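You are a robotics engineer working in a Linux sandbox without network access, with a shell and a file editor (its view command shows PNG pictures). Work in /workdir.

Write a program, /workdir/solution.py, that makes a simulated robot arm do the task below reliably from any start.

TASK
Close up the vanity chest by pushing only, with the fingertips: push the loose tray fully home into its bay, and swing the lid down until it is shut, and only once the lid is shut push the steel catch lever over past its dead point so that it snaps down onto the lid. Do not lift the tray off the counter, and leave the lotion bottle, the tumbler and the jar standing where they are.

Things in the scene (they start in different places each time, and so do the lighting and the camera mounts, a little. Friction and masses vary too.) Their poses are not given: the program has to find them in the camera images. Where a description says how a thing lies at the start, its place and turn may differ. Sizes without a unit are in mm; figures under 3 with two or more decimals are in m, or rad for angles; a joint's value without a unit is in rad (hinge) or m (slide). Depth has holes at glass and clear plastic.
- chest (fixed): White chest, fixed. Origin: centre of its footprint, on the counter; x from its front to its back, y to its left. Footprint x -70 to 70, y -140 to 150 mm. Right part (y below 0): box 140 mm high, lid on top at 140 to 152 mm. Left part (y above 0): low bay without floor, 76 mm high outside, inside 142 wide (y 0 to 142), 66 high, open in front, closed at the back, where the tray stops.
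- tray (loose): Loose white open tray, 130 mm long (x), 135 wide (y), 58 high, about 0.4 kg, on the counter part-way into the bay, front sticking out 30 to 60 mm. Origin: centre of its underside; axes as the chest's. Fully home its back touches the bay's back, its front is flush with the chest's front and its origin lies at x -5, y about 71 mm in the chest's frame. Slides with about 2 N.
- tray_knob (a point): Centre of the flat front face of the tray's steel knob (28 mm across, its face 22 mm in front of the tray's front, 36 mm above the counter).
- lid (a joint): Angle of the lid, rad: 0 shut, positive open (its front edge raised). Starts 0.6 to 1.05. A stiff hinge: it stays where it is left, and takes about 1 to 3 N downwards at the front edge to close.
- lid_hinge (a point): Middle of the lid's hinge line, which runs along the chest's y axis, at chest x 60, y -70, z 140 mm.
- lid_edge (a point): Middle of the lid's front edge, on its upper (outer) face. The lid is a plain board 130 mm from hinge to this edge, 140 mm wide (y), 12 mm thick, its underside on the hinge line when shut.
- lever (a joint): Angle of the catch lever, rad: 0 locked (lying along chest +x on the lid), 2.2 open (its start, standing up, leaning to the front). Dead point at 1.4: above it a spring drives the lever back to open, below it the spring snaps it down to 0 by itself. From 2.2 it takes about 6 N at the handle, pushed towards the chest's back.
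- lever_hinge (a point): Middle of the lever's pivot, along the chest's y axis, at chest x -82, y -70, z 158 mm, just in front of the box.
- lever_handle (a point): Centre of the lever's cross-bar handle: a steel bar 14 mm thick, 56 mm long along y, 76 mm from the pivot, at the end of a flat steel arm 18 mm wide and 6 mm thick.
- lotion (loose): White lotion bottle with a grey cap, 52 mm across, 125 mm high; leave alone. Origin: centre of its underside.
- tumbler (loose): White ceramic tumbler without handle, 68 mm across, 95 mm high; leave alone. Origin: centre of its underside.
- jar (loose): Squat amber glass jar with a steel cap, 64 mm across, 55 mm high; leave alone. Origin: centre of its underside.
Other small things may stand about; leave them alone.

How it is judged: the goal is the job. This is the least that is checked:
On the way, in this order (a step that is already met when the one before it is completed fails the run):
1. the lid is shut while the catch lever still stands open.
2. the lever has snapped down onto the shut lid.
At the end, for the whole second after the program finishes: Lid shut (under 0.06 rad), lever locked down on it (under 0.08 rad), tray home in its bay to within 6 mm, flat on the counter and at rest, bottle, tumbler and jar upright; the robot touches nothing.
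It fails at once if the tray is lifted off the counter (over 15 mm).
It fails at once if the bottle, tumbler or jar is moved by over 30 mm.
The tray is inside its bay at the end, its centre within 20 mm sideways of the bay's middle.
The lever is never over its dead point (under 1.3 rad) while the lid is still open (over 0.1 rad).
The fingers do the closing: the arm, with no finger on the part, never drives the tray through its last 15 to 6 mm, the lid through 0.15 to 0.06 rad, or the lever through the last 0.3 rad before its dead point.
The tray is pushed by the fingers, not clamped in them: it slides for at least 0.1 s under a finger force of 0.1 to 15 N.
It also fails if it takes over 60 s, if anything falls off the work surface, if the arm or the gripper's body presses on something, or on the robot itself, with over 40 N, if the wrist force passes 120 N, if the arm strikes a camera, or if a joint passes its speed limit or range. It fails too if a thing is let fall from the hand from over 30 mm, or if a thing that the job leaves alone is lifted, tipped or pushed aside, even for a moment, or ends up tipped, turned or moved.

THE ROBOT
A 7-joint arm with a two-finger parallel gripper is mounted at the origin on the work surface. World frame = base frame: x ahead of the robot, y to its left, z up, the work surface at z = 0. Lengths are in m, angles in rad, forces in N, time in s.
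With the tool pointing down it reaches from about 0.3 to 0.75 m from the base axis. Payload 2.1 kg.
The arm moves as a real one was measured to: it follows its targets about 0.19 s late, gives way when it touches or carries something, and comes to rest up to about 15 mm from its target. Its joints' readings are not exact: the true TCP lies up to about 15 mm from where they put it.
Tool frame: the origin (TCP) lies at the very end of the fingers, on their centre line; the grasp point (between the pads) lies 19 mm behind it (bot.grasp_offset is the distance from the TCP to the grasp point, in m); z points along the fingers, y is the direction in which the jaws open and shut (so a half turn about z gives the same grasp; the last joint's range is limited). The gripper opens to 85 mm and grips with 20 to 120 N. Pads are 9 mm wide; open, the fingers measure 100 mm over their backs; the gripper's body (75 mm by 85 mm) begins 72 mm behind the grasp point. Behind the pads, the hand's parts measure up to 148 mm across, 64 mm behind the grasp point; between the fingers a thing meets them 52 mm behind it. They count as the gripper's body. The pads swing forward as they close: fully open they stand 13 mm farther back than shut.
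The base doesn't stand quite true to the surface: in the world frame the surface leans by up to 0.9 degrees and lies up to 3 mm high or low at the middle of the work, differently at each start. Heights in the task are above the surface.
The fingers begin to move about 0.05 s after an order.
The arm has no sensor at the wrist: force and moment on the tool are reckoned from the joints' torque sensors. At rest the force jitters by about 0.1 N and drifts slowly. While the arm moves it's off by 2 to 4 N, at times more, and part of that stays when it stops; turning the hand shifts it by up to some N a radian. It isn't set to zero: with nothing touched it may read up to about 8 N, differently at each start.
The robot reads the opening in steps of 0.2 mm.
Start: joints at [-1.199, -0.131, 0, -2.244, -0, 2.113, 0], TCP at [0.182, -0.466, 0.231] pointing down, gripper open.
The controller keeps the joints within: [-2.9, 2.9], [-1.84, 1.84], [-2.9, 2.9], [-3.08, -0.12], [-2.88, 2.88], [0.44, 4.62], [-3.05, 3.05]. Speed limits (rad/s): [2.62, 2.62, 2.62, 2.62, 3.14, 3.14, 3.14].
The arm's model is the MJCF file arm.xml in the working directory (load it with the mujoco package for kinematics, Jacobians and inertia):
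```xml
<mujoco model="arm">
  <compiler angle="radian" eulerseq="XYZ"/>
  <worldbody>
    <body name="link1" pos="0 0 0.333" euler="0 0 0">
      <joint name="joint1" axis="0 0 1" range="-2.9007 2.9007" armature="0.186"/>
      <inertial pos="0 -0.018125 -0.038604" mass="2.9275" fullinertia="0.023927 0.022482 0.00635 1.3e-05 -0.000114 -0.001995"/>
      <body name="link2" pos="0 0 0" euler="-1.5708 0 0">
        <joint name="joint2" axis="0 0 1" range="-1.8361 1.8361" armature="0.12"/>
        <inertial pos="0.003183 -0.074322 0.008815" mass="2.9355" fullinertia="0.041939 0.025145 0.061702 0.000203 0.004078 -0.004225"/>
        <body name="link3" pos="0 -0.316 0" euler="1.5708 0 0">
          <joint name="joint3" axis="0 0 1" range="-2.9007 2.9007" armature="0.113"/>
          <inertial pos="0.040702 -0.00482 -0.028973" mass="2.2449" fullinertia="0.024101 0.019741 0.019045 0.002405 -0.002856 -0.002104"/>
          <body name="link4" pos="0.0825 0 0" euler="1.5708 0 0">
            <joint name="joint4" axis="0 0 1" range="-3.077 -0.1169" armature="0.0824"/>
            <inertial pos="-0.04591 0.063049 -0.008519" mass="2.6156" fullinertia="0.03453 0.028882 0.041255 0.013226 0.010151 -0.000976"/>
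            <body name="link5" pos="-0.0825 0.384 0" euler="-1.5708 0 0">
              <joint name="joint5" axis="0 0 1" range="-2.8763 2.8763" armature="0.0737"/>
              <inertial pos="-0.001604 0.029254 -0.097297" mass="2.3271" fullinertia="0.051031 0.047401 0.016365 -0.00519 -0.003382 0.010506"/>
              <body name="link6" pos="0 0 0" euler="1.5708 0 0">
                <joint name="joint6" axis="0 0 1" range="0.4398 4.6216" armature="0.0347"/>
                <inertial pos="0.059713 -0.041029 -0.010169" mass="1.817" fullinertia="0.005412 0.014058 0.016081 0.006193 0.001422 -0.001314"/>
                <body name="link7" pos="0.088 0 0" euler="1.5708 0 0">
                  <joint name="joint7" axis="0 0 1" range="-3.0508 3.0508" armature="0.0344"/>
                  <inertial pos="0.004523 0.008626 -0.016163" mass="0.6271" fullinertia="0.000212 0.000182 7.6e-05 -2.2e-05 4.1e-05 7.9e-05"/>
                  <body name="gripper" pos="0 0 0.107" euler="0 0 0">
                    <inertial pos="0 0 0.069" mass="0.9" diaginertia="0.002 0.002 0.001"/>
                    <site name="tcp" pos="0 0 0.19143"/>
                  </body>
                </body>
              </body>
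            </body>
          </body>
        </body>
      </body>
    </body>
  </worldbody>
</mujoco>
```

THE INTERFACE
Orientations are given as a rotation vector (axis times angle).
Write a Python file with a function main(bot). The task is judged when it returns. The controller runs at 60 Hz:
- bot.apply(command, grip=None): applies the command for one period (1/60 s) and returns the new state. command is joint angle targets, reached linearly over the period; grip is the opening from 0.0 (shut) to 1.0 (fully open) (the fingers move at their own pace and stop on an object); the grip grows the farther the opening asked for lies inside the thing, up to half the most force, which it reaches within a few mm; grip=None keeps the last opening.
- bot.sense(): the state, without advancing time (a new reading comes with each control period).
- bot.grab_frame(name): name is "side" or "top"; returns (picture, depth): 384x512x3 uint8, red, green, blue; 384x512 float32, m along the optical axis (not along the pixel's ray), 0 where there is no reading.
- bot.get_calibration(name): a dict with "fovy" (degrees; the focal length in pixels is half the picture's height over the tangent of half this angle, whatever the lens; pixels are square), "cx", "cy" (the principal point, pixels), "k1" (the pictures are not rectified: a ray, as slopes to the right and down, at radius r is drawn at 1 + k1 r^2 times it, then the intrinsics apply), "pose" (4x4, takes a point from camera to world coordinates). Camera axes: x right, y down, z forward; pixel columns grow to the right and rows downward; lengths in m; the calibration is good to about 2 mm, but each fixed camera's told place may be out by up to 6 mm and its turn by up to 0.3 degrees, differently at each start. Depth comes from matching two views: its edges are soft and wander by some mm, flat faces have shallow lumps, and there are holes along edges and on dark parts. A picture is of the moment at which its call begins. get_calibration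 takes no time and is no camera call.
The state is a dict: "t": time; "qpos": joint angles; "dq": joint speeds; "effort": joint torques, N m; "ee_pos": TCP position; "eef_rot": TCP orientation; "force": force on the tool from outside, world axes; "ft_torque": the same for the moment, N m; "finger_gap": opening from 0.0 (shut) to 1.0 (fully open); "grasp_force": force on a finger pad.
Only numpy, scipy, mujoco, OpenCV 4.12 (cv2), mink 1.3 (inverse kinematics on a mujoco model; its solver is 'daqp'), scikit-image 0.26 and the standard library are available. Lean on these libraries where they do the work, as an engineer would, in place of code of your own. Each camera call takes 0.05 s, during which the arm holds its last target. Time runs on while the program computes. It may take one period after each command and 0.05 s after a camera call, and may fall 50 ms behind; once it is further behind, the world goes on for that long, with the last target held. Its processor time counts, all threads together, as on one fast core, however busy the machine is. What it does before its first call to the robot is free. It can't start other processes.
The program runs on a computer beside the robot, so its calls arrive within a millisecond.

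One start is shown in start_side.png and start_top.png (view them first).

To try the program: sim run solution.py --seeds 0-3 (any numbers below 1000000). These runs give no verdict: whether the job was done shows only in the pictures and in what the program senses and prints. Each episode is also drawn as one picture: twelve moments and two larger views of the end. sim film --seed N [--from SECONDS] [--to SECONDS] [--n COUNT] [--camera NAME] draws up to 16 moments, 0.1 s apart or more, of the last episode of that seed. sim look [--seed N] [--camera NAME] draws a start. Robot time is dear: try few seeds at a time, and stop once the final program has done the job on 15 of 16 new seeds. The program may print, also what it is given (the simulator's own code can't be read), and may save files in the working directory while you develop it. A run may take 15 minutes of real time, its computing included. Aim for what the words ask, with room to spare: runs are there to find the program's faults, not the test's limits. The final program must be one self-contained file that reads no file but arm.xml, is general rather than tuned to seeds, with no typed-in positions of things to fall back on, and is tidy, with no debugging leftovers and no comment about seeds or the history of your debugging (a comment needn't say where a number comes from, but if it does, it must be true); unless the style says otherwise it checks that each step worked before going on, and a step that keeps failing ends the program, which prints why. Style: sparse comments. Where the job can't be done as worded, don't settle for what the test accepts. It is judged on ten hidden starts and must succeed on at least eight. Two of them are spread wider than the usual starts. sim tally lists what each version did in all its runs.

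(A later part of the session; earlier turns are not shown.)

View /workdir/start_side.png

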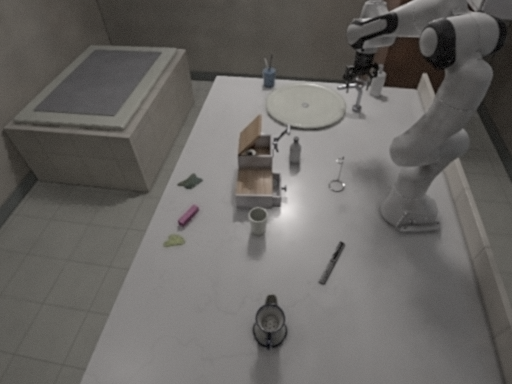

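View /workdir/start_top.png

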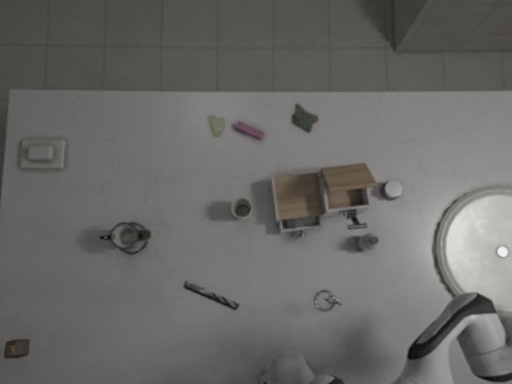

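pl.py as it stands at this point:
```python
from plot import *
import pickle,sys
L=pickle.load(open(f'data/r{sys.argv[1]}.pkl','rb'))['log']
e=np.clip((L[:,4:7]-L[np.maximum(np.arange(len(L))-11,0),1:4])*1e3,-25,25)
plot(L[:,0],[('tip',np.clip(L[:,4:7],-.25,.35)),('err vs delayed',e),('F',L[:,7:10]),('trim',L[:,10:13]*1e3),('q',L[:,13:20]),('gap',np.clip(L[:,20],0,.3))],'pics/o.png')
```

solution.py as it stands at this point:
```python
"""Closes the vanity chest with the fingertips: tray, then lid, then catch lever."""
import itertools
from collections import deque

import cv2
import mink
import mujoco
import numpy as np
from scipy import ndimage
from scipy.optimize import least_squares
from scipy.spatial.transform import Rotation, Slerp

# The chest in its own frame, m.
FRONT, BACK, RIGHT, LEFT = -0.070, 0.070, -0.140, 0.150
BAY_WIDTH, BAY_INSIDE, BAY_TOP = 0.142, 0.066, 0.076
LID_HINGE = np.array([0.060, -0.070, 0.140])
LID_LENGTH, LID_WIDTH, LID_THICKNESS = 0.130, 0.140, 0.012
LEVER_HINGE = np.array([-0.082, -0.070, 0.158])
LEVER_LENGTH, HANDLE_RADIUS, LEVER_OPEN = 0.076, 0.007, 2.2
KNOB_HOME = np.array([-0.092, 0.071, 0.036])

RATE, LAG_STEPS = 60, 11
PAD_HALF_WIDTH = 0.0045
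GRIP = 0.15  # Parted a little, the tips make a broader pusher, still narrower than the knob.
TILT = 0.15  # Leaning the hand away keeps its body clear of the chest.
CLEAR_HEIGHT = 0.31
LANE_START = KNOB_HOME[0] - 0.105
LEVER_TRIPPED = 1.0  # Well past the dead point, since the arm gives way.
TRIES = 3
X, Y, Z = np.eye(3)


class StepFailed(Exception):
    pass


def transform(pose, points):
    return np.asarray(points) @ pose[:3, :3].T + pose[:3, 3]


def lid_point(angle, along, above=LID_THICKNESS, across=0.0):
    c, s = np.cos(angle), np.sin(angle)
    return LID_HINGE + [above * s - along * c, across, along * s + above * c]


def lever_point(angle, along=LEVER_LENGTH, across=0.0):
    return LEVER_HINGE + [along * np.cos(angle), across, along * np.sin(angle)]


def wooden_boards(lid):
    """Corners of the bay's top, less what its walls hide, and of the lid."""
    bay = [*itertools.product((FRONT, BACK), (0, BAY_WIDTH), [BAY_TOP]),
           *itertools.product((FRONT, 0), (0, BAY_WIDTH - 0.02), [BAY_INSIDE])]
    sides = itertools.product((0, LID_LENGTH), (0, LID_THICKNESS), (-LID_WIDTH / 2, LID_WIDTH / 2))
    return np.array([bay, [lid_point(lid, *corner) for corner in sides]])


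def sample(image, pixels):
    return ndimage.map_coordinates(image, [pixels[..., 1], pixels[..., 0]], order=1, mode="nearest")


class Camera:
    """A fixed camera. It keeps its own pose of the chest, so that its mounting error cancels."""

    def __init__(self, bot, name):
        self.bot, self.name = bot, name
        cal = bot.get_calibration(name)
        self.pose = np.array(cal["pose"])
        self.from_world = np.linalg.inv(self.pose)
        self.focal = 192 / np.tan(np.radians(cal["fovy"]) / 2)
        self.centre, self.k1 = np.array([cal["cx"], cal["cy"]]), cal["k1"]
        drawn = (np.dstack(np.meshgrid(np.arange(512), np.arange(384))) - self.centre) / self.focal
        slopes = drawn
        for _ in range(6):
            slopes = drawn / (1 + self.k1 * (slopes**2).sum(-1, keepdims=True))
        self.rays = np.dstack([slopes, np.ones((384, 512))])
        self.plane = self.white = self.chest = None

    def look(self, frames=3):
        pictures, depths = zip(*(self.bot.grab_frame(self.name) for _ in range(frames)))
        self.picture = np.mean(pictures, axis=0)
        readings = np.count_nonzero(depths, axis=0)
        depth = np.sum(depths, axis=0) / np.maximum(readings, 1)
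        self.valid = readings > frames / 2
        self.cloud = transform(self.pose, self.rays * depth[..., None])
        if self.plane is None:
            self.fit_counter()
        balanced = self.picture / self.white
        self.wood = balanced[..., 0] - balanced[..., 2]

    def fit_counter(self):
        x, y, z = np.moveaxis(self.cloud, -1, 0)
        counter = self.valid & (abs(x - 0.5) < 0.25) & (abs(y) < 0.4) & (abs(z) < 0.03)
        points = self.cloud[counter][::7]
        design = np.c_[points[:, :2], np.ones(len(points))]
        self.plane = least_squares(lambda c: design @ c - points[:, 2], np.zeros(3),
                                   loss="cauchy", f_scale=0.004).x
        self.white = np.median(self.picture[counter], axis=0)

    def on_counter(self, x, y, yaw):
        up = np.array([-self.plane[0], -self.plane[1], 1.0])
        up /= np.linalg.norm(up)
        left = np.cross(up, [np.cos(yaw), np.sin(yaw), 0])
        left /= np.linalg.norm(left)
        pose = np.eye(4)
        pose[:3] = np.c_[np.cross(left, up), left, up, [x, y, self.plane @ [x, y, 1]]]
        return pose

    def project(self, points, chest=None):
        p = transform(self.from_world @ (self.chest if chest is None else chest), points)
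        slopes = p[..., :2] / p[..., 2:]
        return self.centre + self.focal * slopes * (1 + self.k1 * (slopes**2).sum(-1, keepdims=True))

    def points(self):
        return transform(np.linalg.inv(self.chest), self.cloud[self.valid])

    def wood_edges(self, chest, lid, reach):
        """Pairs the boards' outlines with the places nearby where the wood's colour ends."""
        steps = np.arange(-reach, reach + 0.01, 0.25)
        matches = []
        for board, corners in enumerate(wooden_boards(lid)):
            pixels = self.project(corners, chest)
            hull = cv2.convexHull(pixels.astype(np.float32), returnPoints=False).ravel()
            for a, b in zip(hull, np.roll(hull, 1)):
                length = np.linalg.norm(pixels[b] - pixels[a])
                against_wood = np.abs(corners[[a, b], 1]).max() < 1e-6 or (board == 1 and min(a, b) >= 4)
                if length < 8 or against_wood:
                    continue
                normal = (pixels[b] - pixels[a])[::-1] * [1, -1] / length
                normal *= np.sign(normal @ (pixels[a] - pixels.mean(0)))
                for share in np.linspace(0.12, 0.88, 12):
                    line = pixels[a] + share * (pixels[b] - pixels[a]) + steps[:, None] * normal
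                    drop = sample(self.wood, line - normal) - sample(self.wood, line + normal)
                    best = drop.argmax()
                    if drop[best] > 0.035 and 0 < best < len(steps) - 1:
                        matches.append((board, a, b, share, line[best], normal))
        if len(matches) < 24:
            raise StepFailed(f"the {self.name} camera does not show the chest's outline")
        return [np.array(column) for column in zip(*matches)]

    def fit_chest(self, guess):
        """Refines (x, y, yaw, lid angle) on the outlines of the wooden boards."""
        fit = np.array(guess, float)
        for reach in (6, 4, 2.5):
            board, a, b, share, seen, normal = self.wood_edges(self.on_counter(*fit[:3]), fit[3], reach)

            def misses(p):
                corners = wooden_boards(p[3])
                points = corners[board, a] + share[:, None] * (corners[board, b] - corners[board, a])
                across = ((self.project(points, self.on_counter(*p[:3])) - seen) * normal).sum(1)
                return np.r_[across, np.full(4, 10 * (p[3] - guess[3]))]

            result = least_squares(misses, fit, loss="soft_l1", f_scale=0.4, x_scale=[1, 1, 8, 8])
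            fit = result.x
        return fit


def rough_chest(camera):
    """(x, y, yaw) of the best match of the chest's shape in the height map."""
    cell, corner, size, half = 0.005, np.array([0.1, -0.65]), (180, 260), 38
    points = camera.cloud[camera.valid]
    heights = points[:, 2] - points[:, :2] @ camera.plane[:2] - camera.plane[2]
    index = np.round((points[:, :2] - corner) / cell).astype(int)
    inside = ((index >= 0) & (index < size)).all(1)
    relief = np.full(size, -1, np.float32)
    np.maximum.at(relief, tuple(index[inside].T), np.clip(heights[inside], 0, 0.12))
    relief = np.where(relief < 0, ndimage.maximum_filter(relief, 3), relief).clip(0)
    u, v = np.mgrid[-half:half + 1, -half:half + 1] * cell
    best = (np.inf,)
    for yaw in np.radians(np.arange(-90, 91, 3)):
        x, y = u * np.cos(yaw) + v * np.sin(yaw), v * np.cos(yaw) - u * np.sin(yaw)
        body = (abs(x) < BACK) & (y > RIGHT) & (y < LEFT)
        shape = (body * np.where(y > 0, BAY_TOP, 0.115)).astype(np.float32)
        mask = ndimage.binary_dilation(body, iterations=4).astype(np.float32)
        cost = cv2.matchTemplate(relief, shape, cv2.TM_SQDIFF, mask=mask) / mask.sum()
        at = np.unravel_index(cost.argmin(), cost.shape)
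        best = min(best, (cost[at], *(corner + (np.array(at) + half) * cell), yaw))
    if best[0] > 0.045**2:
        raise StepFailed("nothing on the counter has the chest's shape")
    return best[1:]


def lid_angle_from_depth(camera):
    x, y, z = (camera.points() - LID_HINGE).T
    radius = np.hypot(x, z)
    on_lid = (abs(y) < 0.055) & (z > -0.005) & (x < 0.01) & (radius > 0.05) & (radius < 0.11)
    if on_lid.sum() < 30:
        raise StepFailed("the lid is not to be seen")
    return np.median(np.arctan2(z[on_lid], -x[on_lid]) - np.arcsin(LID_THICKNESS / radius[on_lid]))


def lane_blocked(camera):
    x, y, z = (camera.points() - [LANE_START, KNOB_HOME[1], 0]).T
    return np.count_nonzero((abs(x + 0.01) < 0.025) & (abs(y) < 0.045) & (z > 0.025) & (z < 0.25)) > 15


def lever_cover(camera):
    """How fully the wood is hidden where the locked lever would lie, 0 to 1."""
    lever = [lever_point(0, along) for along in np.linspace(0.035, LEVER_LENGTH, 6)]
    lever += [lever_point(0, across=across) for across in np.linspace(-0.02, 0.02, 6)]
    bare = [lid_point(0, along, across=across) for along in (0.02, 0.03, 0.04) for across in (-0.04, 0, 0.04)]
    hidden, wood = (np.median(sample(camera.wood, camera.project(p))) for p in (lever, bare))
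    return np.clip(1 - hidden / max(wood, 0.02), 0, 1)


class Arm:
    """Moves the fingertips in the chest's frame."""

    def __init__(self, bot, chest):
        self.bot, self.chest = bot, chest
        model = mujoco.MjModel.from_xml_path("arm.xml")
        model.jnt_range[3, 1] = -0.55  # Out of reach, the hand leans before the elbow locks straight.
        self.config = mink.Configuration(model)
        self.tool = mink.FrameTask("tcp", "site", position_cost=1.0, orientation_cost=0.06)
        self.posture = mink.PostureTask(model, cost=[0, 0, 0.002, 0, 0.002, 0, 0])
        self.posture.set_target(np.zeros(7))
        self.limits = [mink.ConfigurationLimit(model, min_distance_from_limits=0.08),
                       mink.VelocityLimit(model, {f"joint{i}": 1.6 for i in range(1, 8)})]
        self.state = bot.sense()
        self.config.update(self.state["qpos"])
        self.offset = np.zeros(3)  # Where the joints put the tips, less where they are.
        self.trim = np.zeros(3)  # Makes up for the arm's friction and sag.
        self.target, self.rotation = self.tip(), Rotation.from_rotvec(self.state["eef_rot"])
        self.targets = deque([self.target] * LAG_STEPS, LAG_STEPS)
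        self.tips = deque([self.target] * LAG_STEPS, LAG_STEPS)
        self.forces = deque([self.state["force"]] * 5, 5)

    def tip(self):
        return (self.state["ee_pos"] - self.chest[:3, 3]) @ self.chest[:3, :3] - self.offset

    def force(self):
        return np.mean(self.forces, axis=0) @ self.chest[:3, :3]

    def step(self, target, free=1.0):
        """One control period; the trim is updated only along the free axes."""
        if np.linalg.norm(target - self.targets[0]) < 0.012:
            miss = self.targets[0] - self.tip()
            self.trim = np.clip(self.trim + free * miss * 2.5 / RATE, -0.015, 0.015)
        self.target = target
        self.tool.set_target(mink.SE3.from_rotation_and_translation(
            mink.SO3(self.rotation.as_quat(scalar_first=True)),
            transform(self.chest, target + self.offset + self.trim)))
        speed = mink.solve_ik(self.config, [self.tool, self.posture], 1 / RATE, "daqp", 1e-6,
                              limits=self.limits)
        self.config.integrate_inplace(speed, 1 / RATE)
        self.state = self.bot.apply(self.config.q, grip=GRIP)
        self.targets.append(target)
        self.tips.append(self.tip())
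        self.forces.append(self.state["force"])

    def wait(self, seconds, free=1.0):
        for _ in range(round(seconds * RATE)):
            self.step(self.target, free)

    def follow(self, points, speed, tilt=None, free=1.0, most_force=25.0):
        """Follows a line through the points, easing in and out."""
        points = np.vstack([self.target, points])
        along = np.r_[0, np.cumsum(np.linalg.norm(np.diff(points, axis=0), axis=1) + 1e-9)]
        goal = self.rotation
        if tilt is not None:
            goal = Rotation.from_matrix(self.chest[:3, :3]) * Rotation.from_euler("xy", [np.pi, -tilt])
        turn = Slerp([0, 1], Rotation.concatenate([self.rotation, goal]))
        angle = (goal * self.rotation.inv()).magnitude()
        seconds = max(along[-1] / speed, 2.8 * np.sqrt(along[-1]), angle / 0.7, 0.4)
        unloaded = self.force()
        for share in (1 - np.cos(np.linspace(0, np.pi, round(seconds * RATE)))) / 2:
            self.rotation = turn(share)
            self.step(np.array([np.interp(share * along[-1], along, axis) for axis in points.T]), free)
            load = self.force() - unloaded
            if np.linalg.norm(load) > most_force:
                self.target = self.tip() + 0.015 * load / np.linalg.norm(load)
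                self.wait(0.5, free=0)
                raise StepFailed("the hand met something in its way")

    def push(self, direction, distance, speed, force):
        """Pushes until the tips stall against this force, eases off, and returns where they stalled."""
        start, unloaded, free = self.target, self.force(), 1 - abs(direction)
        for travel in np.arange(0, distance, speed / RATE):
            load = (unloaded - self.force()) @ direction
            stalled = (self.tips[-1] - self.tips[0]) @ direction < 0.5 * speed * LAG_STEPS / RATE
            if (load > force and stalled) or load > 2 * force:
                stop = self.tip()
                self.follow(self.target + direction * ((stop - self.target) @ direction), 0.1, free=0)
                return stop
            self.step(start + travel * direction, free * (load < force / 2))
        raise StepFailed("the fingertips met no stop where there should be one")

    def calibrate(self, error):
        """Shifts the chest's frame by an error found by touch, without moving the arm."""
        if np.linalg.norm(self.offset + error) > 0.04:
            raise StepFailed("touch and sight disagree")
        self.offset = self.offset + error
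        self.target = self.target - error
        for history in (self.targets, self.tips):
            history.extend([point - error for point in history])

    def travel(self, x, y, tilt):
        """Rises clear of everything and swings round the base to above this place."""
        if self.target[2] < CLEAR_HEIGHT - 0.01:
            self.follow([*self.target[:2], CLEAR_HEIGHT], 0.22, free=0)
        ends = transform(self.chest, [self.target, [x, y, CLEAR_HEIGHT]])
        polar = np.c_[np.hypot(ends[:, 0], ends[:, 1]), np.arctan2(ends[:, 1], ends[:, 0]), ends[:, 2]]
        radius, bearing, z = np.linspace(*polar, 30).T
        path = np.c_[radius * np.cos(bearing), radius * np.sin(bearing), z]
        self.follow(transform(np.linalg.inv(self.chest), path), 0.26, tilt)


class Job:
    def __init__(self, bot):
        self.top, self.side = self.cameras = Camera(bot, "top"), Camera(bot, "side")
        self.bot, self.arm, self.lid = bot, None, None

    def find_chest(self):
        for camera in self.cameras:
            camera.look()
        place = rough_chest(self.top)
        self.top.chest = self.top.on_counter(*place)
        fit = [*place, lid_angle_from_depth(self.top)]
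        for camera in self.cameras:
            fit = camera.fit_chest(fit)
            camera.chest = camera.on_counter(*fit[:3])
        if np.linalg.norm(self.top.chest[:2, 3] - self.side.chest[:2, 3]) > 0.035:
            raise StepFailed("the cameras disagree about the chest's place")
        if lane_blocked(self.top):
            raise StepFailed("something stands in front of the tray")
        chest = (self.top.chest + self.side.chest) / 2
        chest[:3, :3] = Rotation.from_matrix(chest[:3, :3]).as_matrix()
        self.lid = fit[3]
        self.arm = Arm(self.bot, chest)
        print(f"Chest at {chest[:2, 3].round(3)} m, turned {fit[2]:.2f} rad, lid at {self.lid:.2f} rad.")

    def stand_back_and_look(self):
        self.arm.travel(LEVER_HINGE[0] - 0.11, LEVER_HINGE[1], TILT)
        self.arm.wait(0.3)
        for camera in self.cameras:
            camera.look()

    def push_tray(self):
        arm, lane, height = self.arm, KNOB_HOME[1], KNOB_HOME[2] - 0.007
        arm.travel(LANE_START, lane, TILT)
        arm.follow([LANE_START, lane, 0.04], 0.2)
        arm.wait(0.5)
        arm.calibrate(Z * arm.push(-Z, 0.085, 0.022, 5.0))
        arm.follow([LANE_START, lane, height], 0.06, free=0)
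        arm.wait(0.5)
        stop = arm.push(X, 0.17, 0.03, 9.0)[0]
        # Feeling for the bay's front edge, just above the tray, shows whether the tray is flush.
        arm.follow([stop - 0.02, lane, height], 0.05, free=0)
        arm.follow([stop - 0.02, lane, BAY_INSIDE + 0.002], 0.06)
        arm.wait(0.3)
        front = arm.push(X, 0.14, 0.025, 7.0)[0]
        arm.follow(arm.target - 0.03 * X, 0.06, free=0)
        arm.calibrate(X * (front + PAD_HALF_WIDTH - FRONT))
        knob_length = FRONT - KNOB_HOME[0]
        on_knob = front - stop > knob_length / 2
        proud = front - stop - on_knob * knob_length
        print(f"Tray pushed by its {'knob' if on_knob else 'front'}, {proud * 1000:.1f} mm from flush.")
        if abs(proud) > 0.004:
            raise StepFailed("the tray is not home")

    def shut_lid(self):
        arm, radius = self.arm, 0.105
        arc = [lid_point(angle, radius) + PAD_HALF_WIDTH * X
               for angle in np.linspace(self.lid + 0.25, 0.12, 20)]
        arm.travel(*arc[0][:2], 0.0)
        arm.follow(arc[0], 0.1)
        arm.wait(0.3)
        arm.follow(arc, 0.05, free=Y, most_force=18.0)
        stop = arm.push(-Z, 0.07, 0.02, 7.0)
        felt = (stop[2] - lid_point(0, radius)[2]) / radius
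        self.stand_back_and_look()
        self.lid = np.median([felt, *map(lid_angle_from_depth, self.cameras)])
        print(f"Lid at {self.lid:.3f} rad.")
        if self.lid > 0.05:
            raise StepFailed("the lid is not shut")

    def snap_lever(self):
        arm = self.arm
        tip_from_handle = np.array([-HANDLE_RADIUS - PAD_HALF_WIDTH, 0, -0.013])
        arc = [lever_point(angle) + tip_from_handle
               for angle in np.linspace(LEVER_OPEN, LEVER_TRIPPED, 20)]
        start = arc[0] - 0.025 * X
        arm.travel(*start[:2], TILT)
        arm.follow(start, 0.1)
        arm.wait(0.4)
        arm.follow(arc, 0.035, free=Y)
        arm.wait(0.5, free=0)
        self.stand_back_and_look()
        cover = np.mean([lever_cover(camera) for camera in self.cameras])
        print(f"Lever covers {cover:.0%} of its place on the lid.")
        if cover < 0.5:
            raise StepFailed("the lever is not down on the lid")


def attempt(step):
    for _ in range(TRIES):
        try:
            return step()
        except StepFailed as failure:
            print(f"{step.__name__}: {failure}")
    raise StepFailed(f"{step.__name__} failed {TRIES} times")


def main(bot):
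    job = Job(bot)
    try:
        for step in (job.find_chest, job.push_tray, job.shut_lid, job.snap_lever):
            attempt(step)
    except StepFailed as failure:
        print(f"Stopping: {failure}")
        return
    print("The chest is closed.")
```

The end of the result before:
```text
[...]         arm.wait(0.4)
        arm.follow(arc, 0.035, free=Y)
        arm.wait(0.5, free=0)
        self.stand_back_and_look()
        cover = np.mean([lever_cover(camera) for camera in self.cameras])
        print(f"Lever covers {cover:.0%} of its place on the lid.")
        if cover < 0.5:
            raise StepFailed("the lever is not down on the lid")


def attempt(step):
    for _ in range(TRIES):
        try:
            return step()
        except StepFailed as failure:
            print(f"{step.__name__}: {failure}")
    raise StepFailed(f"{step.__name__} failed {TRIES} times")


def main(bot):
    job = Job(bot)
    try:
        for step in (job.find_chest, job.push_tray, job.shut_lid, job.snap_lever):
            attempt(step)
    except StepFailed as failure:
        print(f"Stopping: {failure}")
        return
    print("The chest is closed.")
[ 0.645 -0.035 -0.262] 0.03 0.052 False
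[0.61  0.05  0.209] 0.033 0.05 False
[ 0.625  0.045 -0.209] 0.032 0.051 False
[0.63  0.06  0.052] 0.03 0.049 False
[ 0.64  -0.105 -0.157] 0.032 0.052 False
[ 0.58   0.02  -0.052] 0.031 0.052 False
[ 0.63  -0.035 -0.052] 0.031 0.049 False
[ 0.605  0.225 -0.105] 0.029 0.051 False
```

```bash
cd /workdir; python - <<'E'
s=open('solution.py').read()
s=s.replace('''                against_wood = np.abs(corners[[a, b], 1]).max() < 1e-6 or (board == 1 and min(a, b) >= 4)
                if length < 8 or against_wood:
''','''                # These two kinds of edge are seen against more wood.
                inner_side = np.abs(corners[[a, b], 1]).max() < 1e-6
                lid_front = board == 1 and min(a, b) >= 4
                if length < 8 or inner_side or lid_front:
''')
s=s.replace('''            result = least_squares(misses, fit, loss="soft_l1", f_scale=0.4, x_scale=[1, 1, 8, 8])
            fit = result.x
''','''            fit = least_squares(misses, fit, loss="soft_l1", f_scale=0.4, x_scale=[1, 1, 8, 8]).x
''')
s=s.replace("        self.picture = np.mean","        picture = np.mean").replace("self.fit_counter()","self.fit_counter(picture)").replace("def fit_counter(self)","def fit_counter(self, picture)").replace("self.picture","picture")
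s=s.replace("self.plane = self.white = self.chest = None","self.cloud = self.valid = self.wood = self.plane = self.white = self.chest = None")
open('solution.py','w').write(s)
E
sim run solution.py --seeds 100-103
```

```text
seed 100: ran (39.13 s, 0.12 s of it while the program computed)
  peaks (forces smoothed over 0.04 s; joint_speed as a share of its limit): {'wrist_N': 11.32, 'joint_speed': 0.33}
  printed:
    Chest at [0.598 0.033] m, turned -0.22 rad, lid at 0.94 rad.
    Tray pushed by its knob, 1.2 mm from flush.
    Lid at 0.002 rad.
    Lever covers 93% of its place on the lid.
    The chest is closed.
seed 101: ran (39.53 s, 0.28 s of it while the program computed)
  peaks (forces smoothed over 0.04 s; joint_speed as a share of its limit): {'wrist_N': 10.85, 'joint_speed': 0.34}
  printed:
    Chest at [0.618 0.126] m, turned 0.05 rad, lid at 0.87 rad.
    Tray pushed by its knob, 0.9 mm from flush.
    Lid at -0.001 rad.
    Lever covers 100% of its place on the lid.
    The chest is closed.
seed 102: ran (39.41 s, 0.26 s of it while the program computed)
  peaks (forces smoothed over 0.04 s; joint_speed as a share of its limit): {'wrist_N': 10.53, 'joint_speed': 0.35}
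  printed:
    Chest at [0.648 0.082] m, turned -0.10 rad, lid at 0.86 rad.
    Tray pushed by its knob, 0.6 mm from flush.
    Lid at 0.004 rad.
    Lever covers 97% of its place on the lid.
    The chest is closed.
seed 103: ran (38.6 s, 0.15 s of it while the program computed)
  peaks (forces smoothed over 0.04 s; joint_speed as a share of its limit): {'wrist_N': 12.71, 'joint_speed': 0.42}
  printed:
    Chest at [ 0.62  -0.044] m, turned 0.16 rad, lid at 1.01 rad.
    Tray pushed by its knob, 0.3 mm from flush.
    Lid at 0.016 rad.
    Lever covers 86% of its place on the lid.
    The chest is closed.
seed 100 drawn, picture: /workdir/pics/film_19_100.png
seed 101 drawn, picture: /workdir/pics/film_19_101.png
seed 102 drawn, picture: /workdir/pics/film_19_102.png
seed 103 drawn, picture: /workdir/pics/film_19_103.png
4 run
```

```bash
cd /workdir; sim run solution.py --seeds 104-109 | grep -v drawn
```

View /workdir/pics/film_19_103.png

```text
seed 104: ran (40.07 s, 0.22 s of it while the program computed)
  peaks (forces smoothed over 0.04 s; joint_speed as a share of its limit): {'wrist_N': 10.93, 'joint_speed': 0.32}
  printed:
    Chest at [0.605 0.14 ] m, turned -0.18 rad, lid at 0.94 rad.
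    Tray pushed by its knob, 0.8 mm from flush.
    Lid at 0.004 rad.
    Lever covers 95% of its place on the lid.
    The chest is closed.
seed 105: ran (38.83 s, 0.22 s of it while the program computed)
  peaks (forces smoothed over 0.04 s; joint_speed as a share of its limit): {'wrist_N': 12.67, 'joint_speed': 0.34}
  printed:
    Chest at [0.576 0.082] m, turned -0.00 rad, lid at 0.87 rad.
    Tray pushed by its knob, 0.5 mm from flush.
    Lid at 0.010 rad.
    Lever covers 99% of its place on the lid.
    The chest is closed.
seed 106: ran (38.98 s, 0.14 s of it while the program computed)
  peaks (forces smoothed over 0.04 s; joint_speed as a share of its limit): {'wrist_N': 12.44, 'joint_speed': 0.34}
  printed:
    Chest at [0.611 0.04 ] m, turned -0.03 rad, lid at 0.83 rad.
    Tray pushed by its knob, 0.4 mm from flush.
    Lid at -0.022 rad.
    Lever covers 85% of its place on the lid.
    The chest is closed.
seed 107: ran (38.18 s, 0.27 s of it while the program computed)
  peaks (forces smoothed over 0.04 s; joint_speed as a share of its limit): {'wrist_N': 17.55, 'joint_speed': 0.35}
  printed:
    Chest at [0.559 0.028] m, turned 0.11 rad, lid at 0.62 rad.
    Tray pushed by its knob, 0.6 mm from flush.
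    Lid at -0.011 rad.
    Lever covers 100% of its place on the lid.
    The chest is closed.
seed 108: ran (38.99 s, 0.23 s of it while the program computed)
  peaks (forces smoothed over 0.04 s; joint_speed as a share of its limit): {'wrist_N': 11.38, 'joint_speed': 0.33}
  printed:
    Chest at [0.591 0.132] m, turned -0.08 rad, lid at 0.92 rad.
    Tray pushed by its knob, 0.7 mm from flush.
    Lid at -0.004 rad.
    Lever covers 96% of its place on the lid.
    The chest is closed.
seed 109: ran (38.33 s, 0.06 s of it while the program computed)
  peaks (forces smoothed over 0.04 s; joint_speed as a share of its limit): {'wrist_N': 13.39, 'joint_speed': 0.35}
  printed:
    Chest at [0.56  0.039] m, turned -0.10 rad, lid at 0.80 rad.
    Tray pushed by its knob, 0.8 mm from flush.
    Lid at -0.007 rad.
    Lever covers 99% of its place on the lid.
    The chest is closed.
6 run
```

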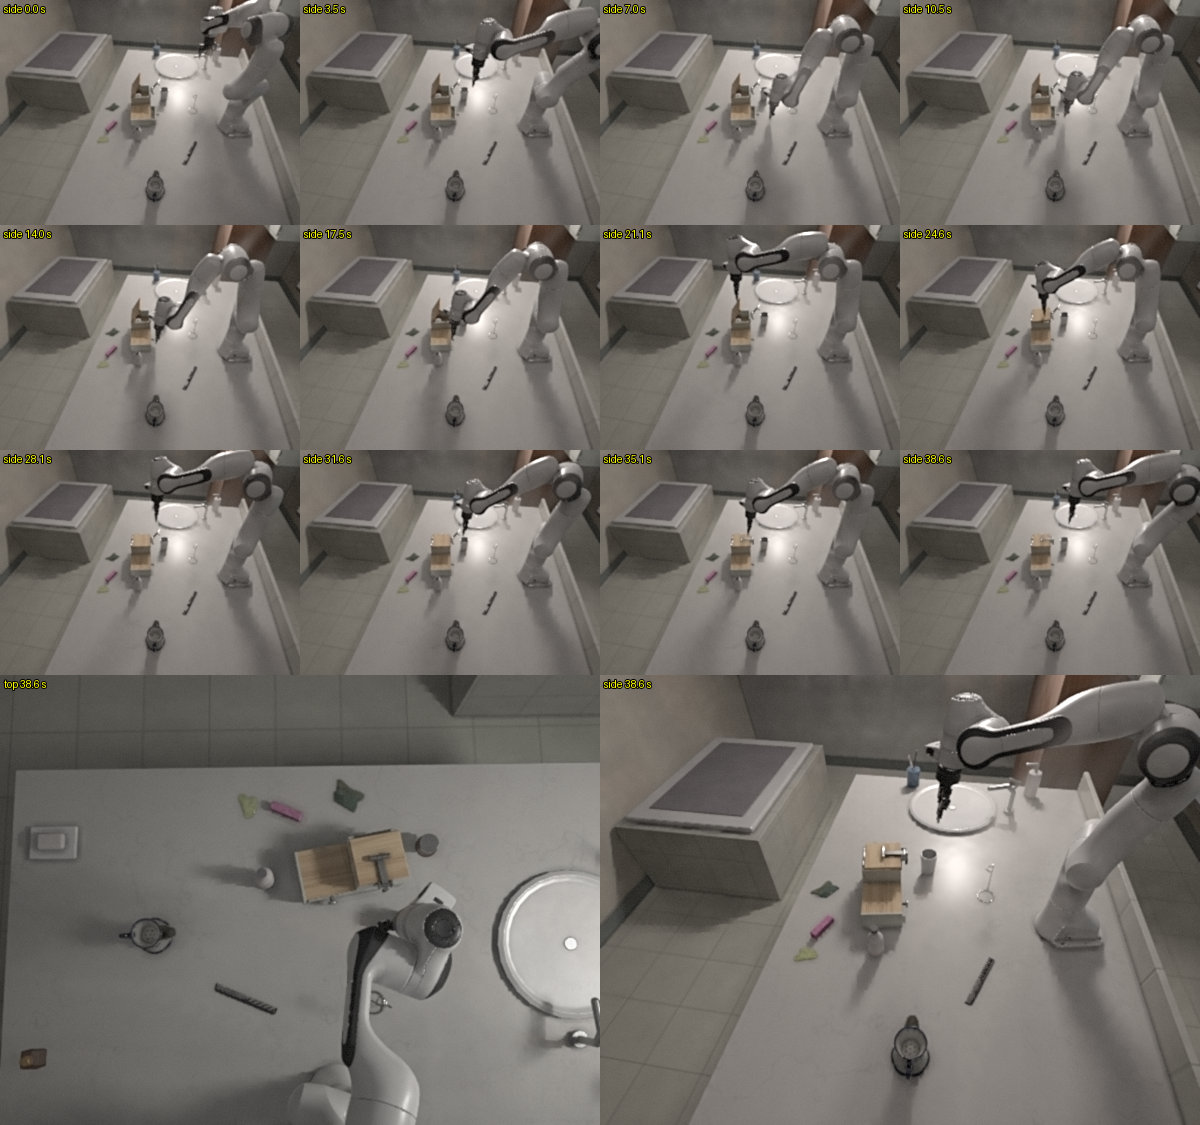

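```bash
cd /workdir; sim run solution.py --seeds 110-115 | grep -v drawn; sim tally; python - <<'E'
import cv2,glob,numpy as np
T=[]
for s in range(100,116):
    im=cv2.imread(glob.glob(f'pics/film_*_{s}.png')[0])
    t=cv2.resize(np.hstack([im[790:990,200:470],im[810:1010,800:1000]]),None,fx=1.4,fy=1.4,interpolation=cv2.INTER_CUBIC)
    t=np.clip(t*1.25,0,255).astype(np.uint8); cv2.putText(t,str(s),(4,18),0,.6,(0,255,255),2); T.append(t)
T+=[T[0]*0]*2
cv2.imwrite('pics/o.png',np.vstack([np.hstack(T[i:i+3]) for i in range(0,18,3)]))
E
```

View /workdir/pics/o.png

```text
seed 110: ran (39.5 s, 0.35 s of it while the program computed)
  peaks (forces smoothed over 0.04 s; joint_speed as a share of its limit): {'wrist_N': 10.79, 'joint_speed': 0.37}
  printed:
    Chest at [0.649 0.059] m, turned -0.00 rad, lid at 0.77 rad.
    Tray pushed by its knob, 0.9 mm from flush.
    Lid at 0.005 rad.
    Lever covers 100% of its place on the lid.
    The chest is closed.
seed 111: ran (38.98 s, 0.36 s of it while the program computed)
  peaks (forces smoothed over 0.04 s; joint_speed as a share of its limit): {'wrist_N': 15.25, 'joint_speed': 0.35}
  printed:
    Chest at [0.557 0.052] m, turned 0.07 rad, lid at 0.91 rad.
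    Tray pushed by its knob, 0.8 mm from flush.
    Lid at -0.001 rad.
    Lever covers 100% of its place on the lid.
    The chest is closed.
seed 112: ran (40.33 s, 0.45 s of it while the program computed)
  peaks (forces smoothed over 0.04 s; joint_speed as a share of its limit): {'wrist_N': 11.7, 'joint_speed': 0.33}
  printed:
    Chest at [0.583 0.114] m, turned -0.25 rad, lid at 1.06 rad.
    Tray pushed by its knob, 0.9 mm from flush.
    Lid at -0.004 rad.
    Lever covers 92% of its place on the lid.
    The chest is closed.
seed 113: ran (38.35 s, 0.42 s of it while the program computed)
  peaks (forces smoothed over 0.04 s; joint_speed as a share of its limit): {'wrist_N': 12.58, 'joint_speed': 0.34}
  printed:
    Chest at [ 0.622 -0.027] m, turned 0.06 rad, lid at 0.67 rad.
    Tray pushed by its knob, 0.4 mm from flush.
    Lid at 0.010 rad.
    Lever covers 97% of its place on the lid.
    The chest is closed.
seed 114: ran (37.88 s, 0.15 s of it while the program computed)
  peaks (forces smoothed over 0.04 s; joint_speed as a share of its limit): {'wrist_N': 15.24, 'joint_speed': 0.4}
  printed:
    Chest at [ 0.577 -0.13 ] m, turned 0.09 rad, lid at 1.03 rad.
    Tray pushed by its knob, 0.0 mm from flush.
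    Lid at 0.003 rad.
    Lever covers 81% of its place on the lid.
    The chest is closed.
seed 115: ran (38.71 s, 0.14 s of it while the program computed)
  peaks (forces smoothed over 0.04 s; joint_speed as a share of its limit): {'wrist_N': 13.24, 'joint_speed': 0.38}
  printed:
    Chest at [ 0.618 -0.017] m, turned 0.16 rad, lid at 0.88 rad.
    Tray pushed by its knob, 0.4 mm from flush.
    Lid at -0.008 rad.
    Lever covers 97% of its place on the lid.
    The chest is closed.
6 run
version 1, cap.py: 8 runs, on seeds 0-7; peak wrist force 0 N, highest fall 0 mm, largest shift of a thing to be left alone 0 mm
version 2, exp1.py: 2 runs, on seeds 0-1; peak wrist force 3 N, highest fall 0 mm, largest shift of a thing to be left alone 0 mm
version 3, dev.py: 1 runs, on seeds 0; peak wrist force 11 N, highest fall 0 mm, largest shift of a thing to be left alone 0 mm
version 4, dev.py: 4 runs, on seeds 4-7; peak wrist force 15 N, highest fall 0 mm, largest shift of a thing to be left alone 0 mm
version 5, solution.py as it stands: 16 runs, on seeds 100-115; peak wrist force 18 N, highest fall 0 mm, largest shift of a thing to be left alone 0 mm
```

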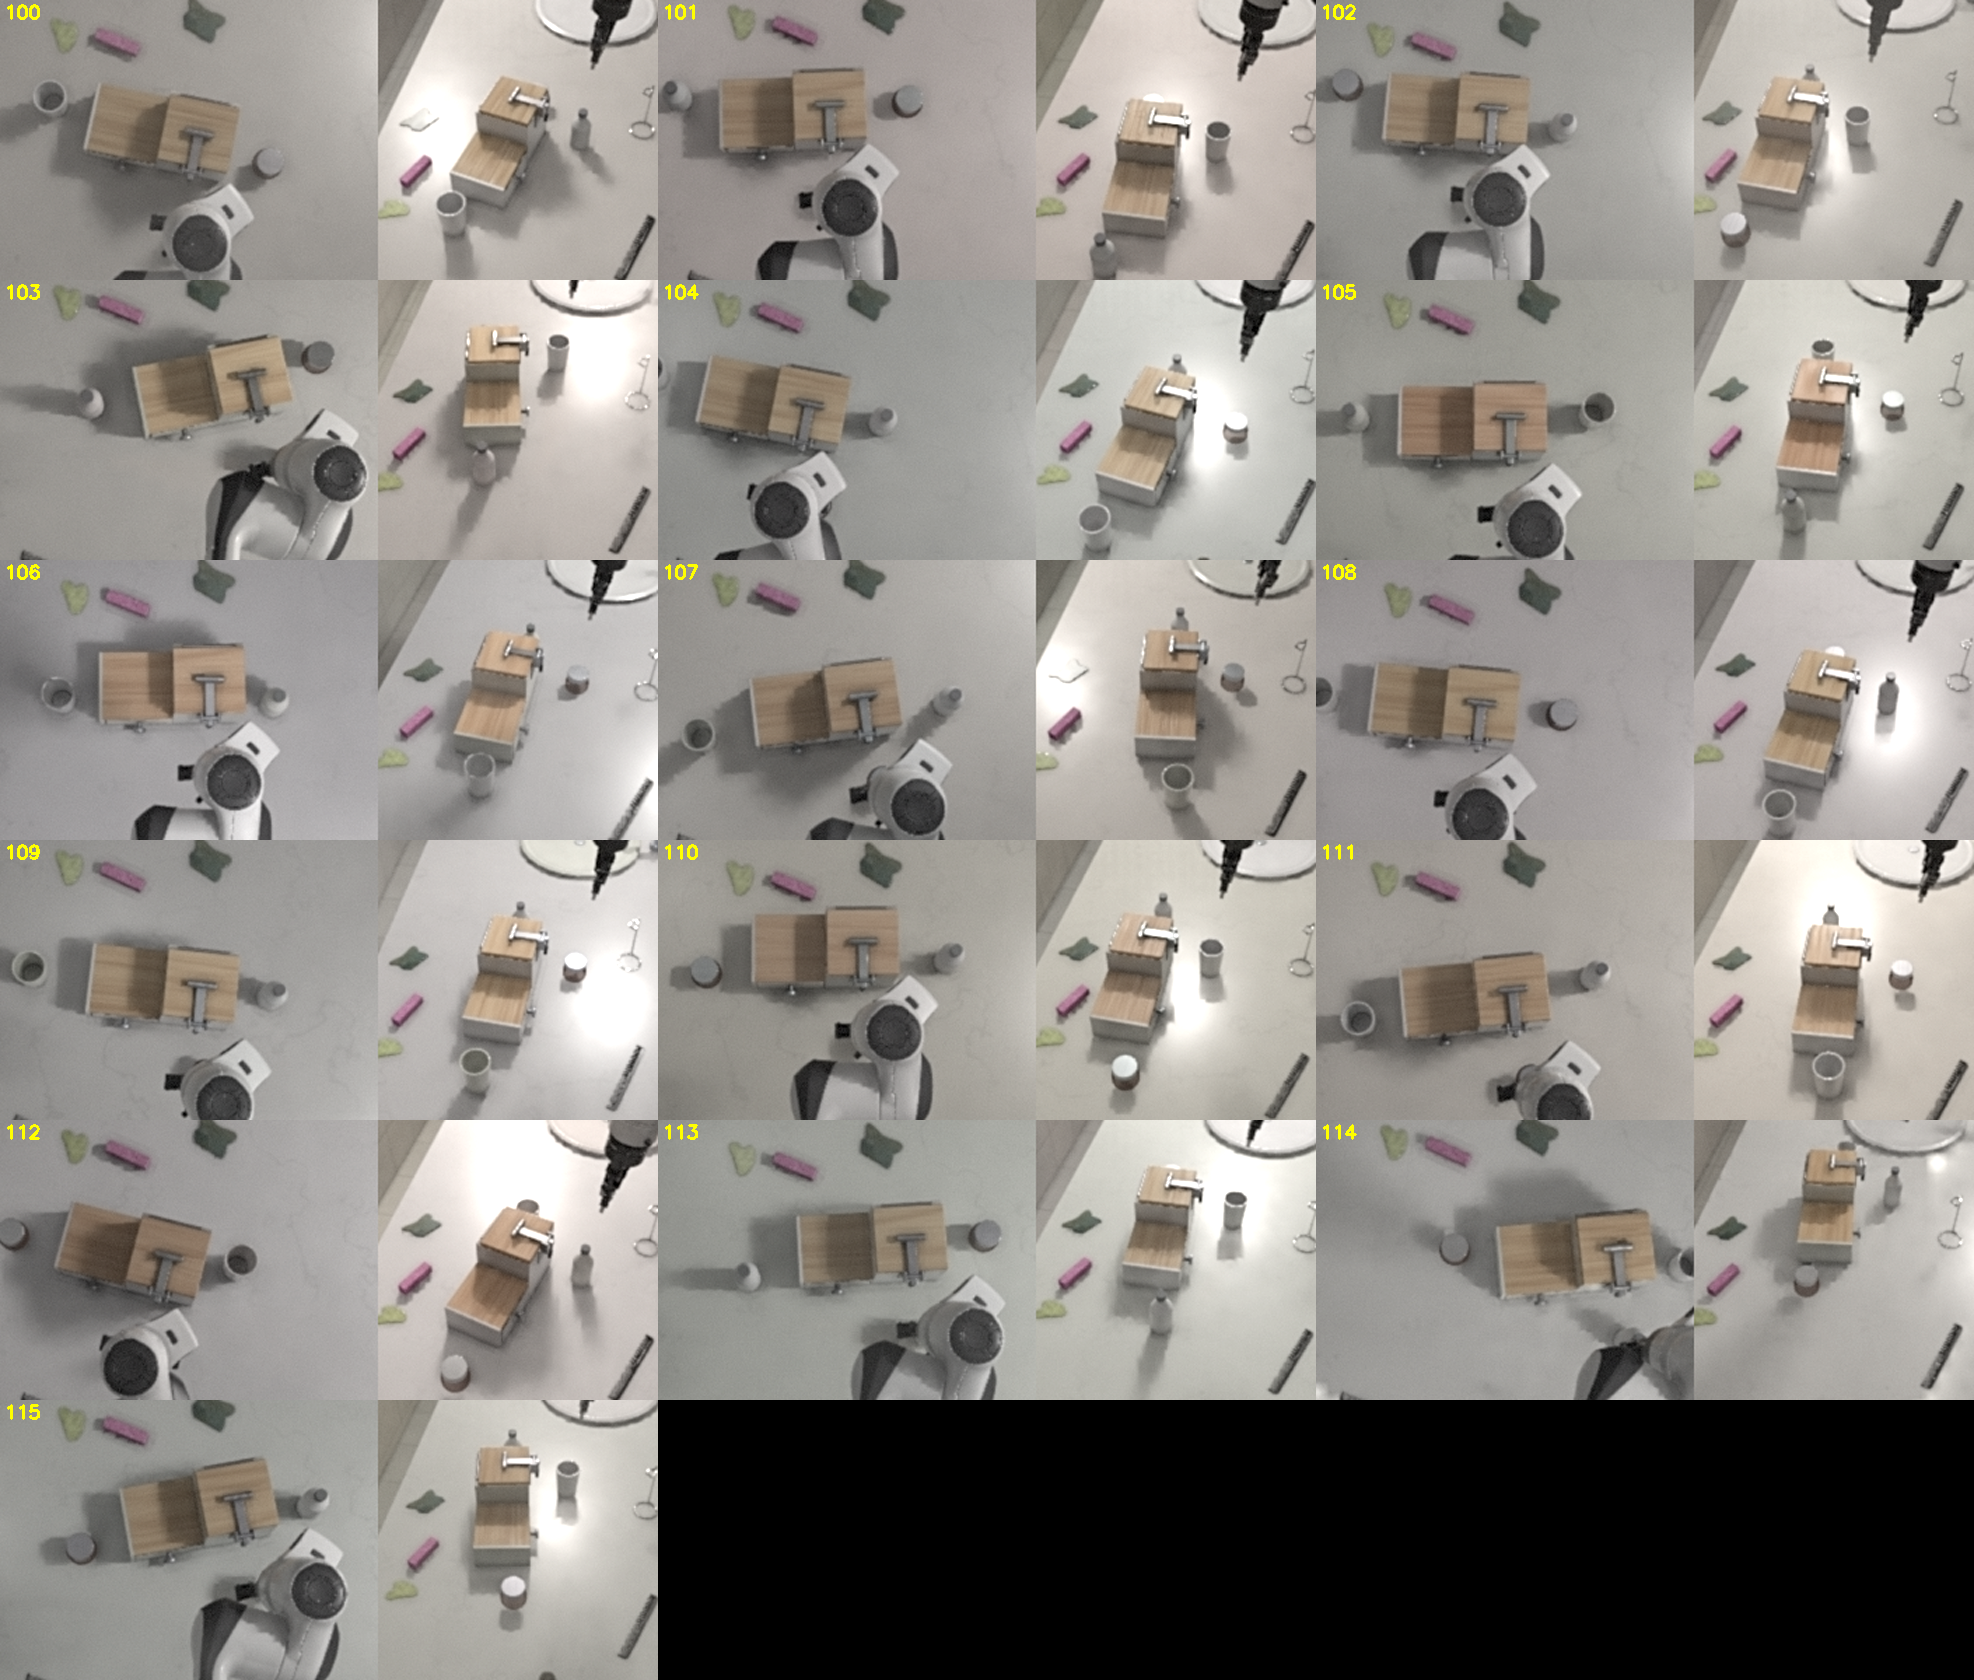

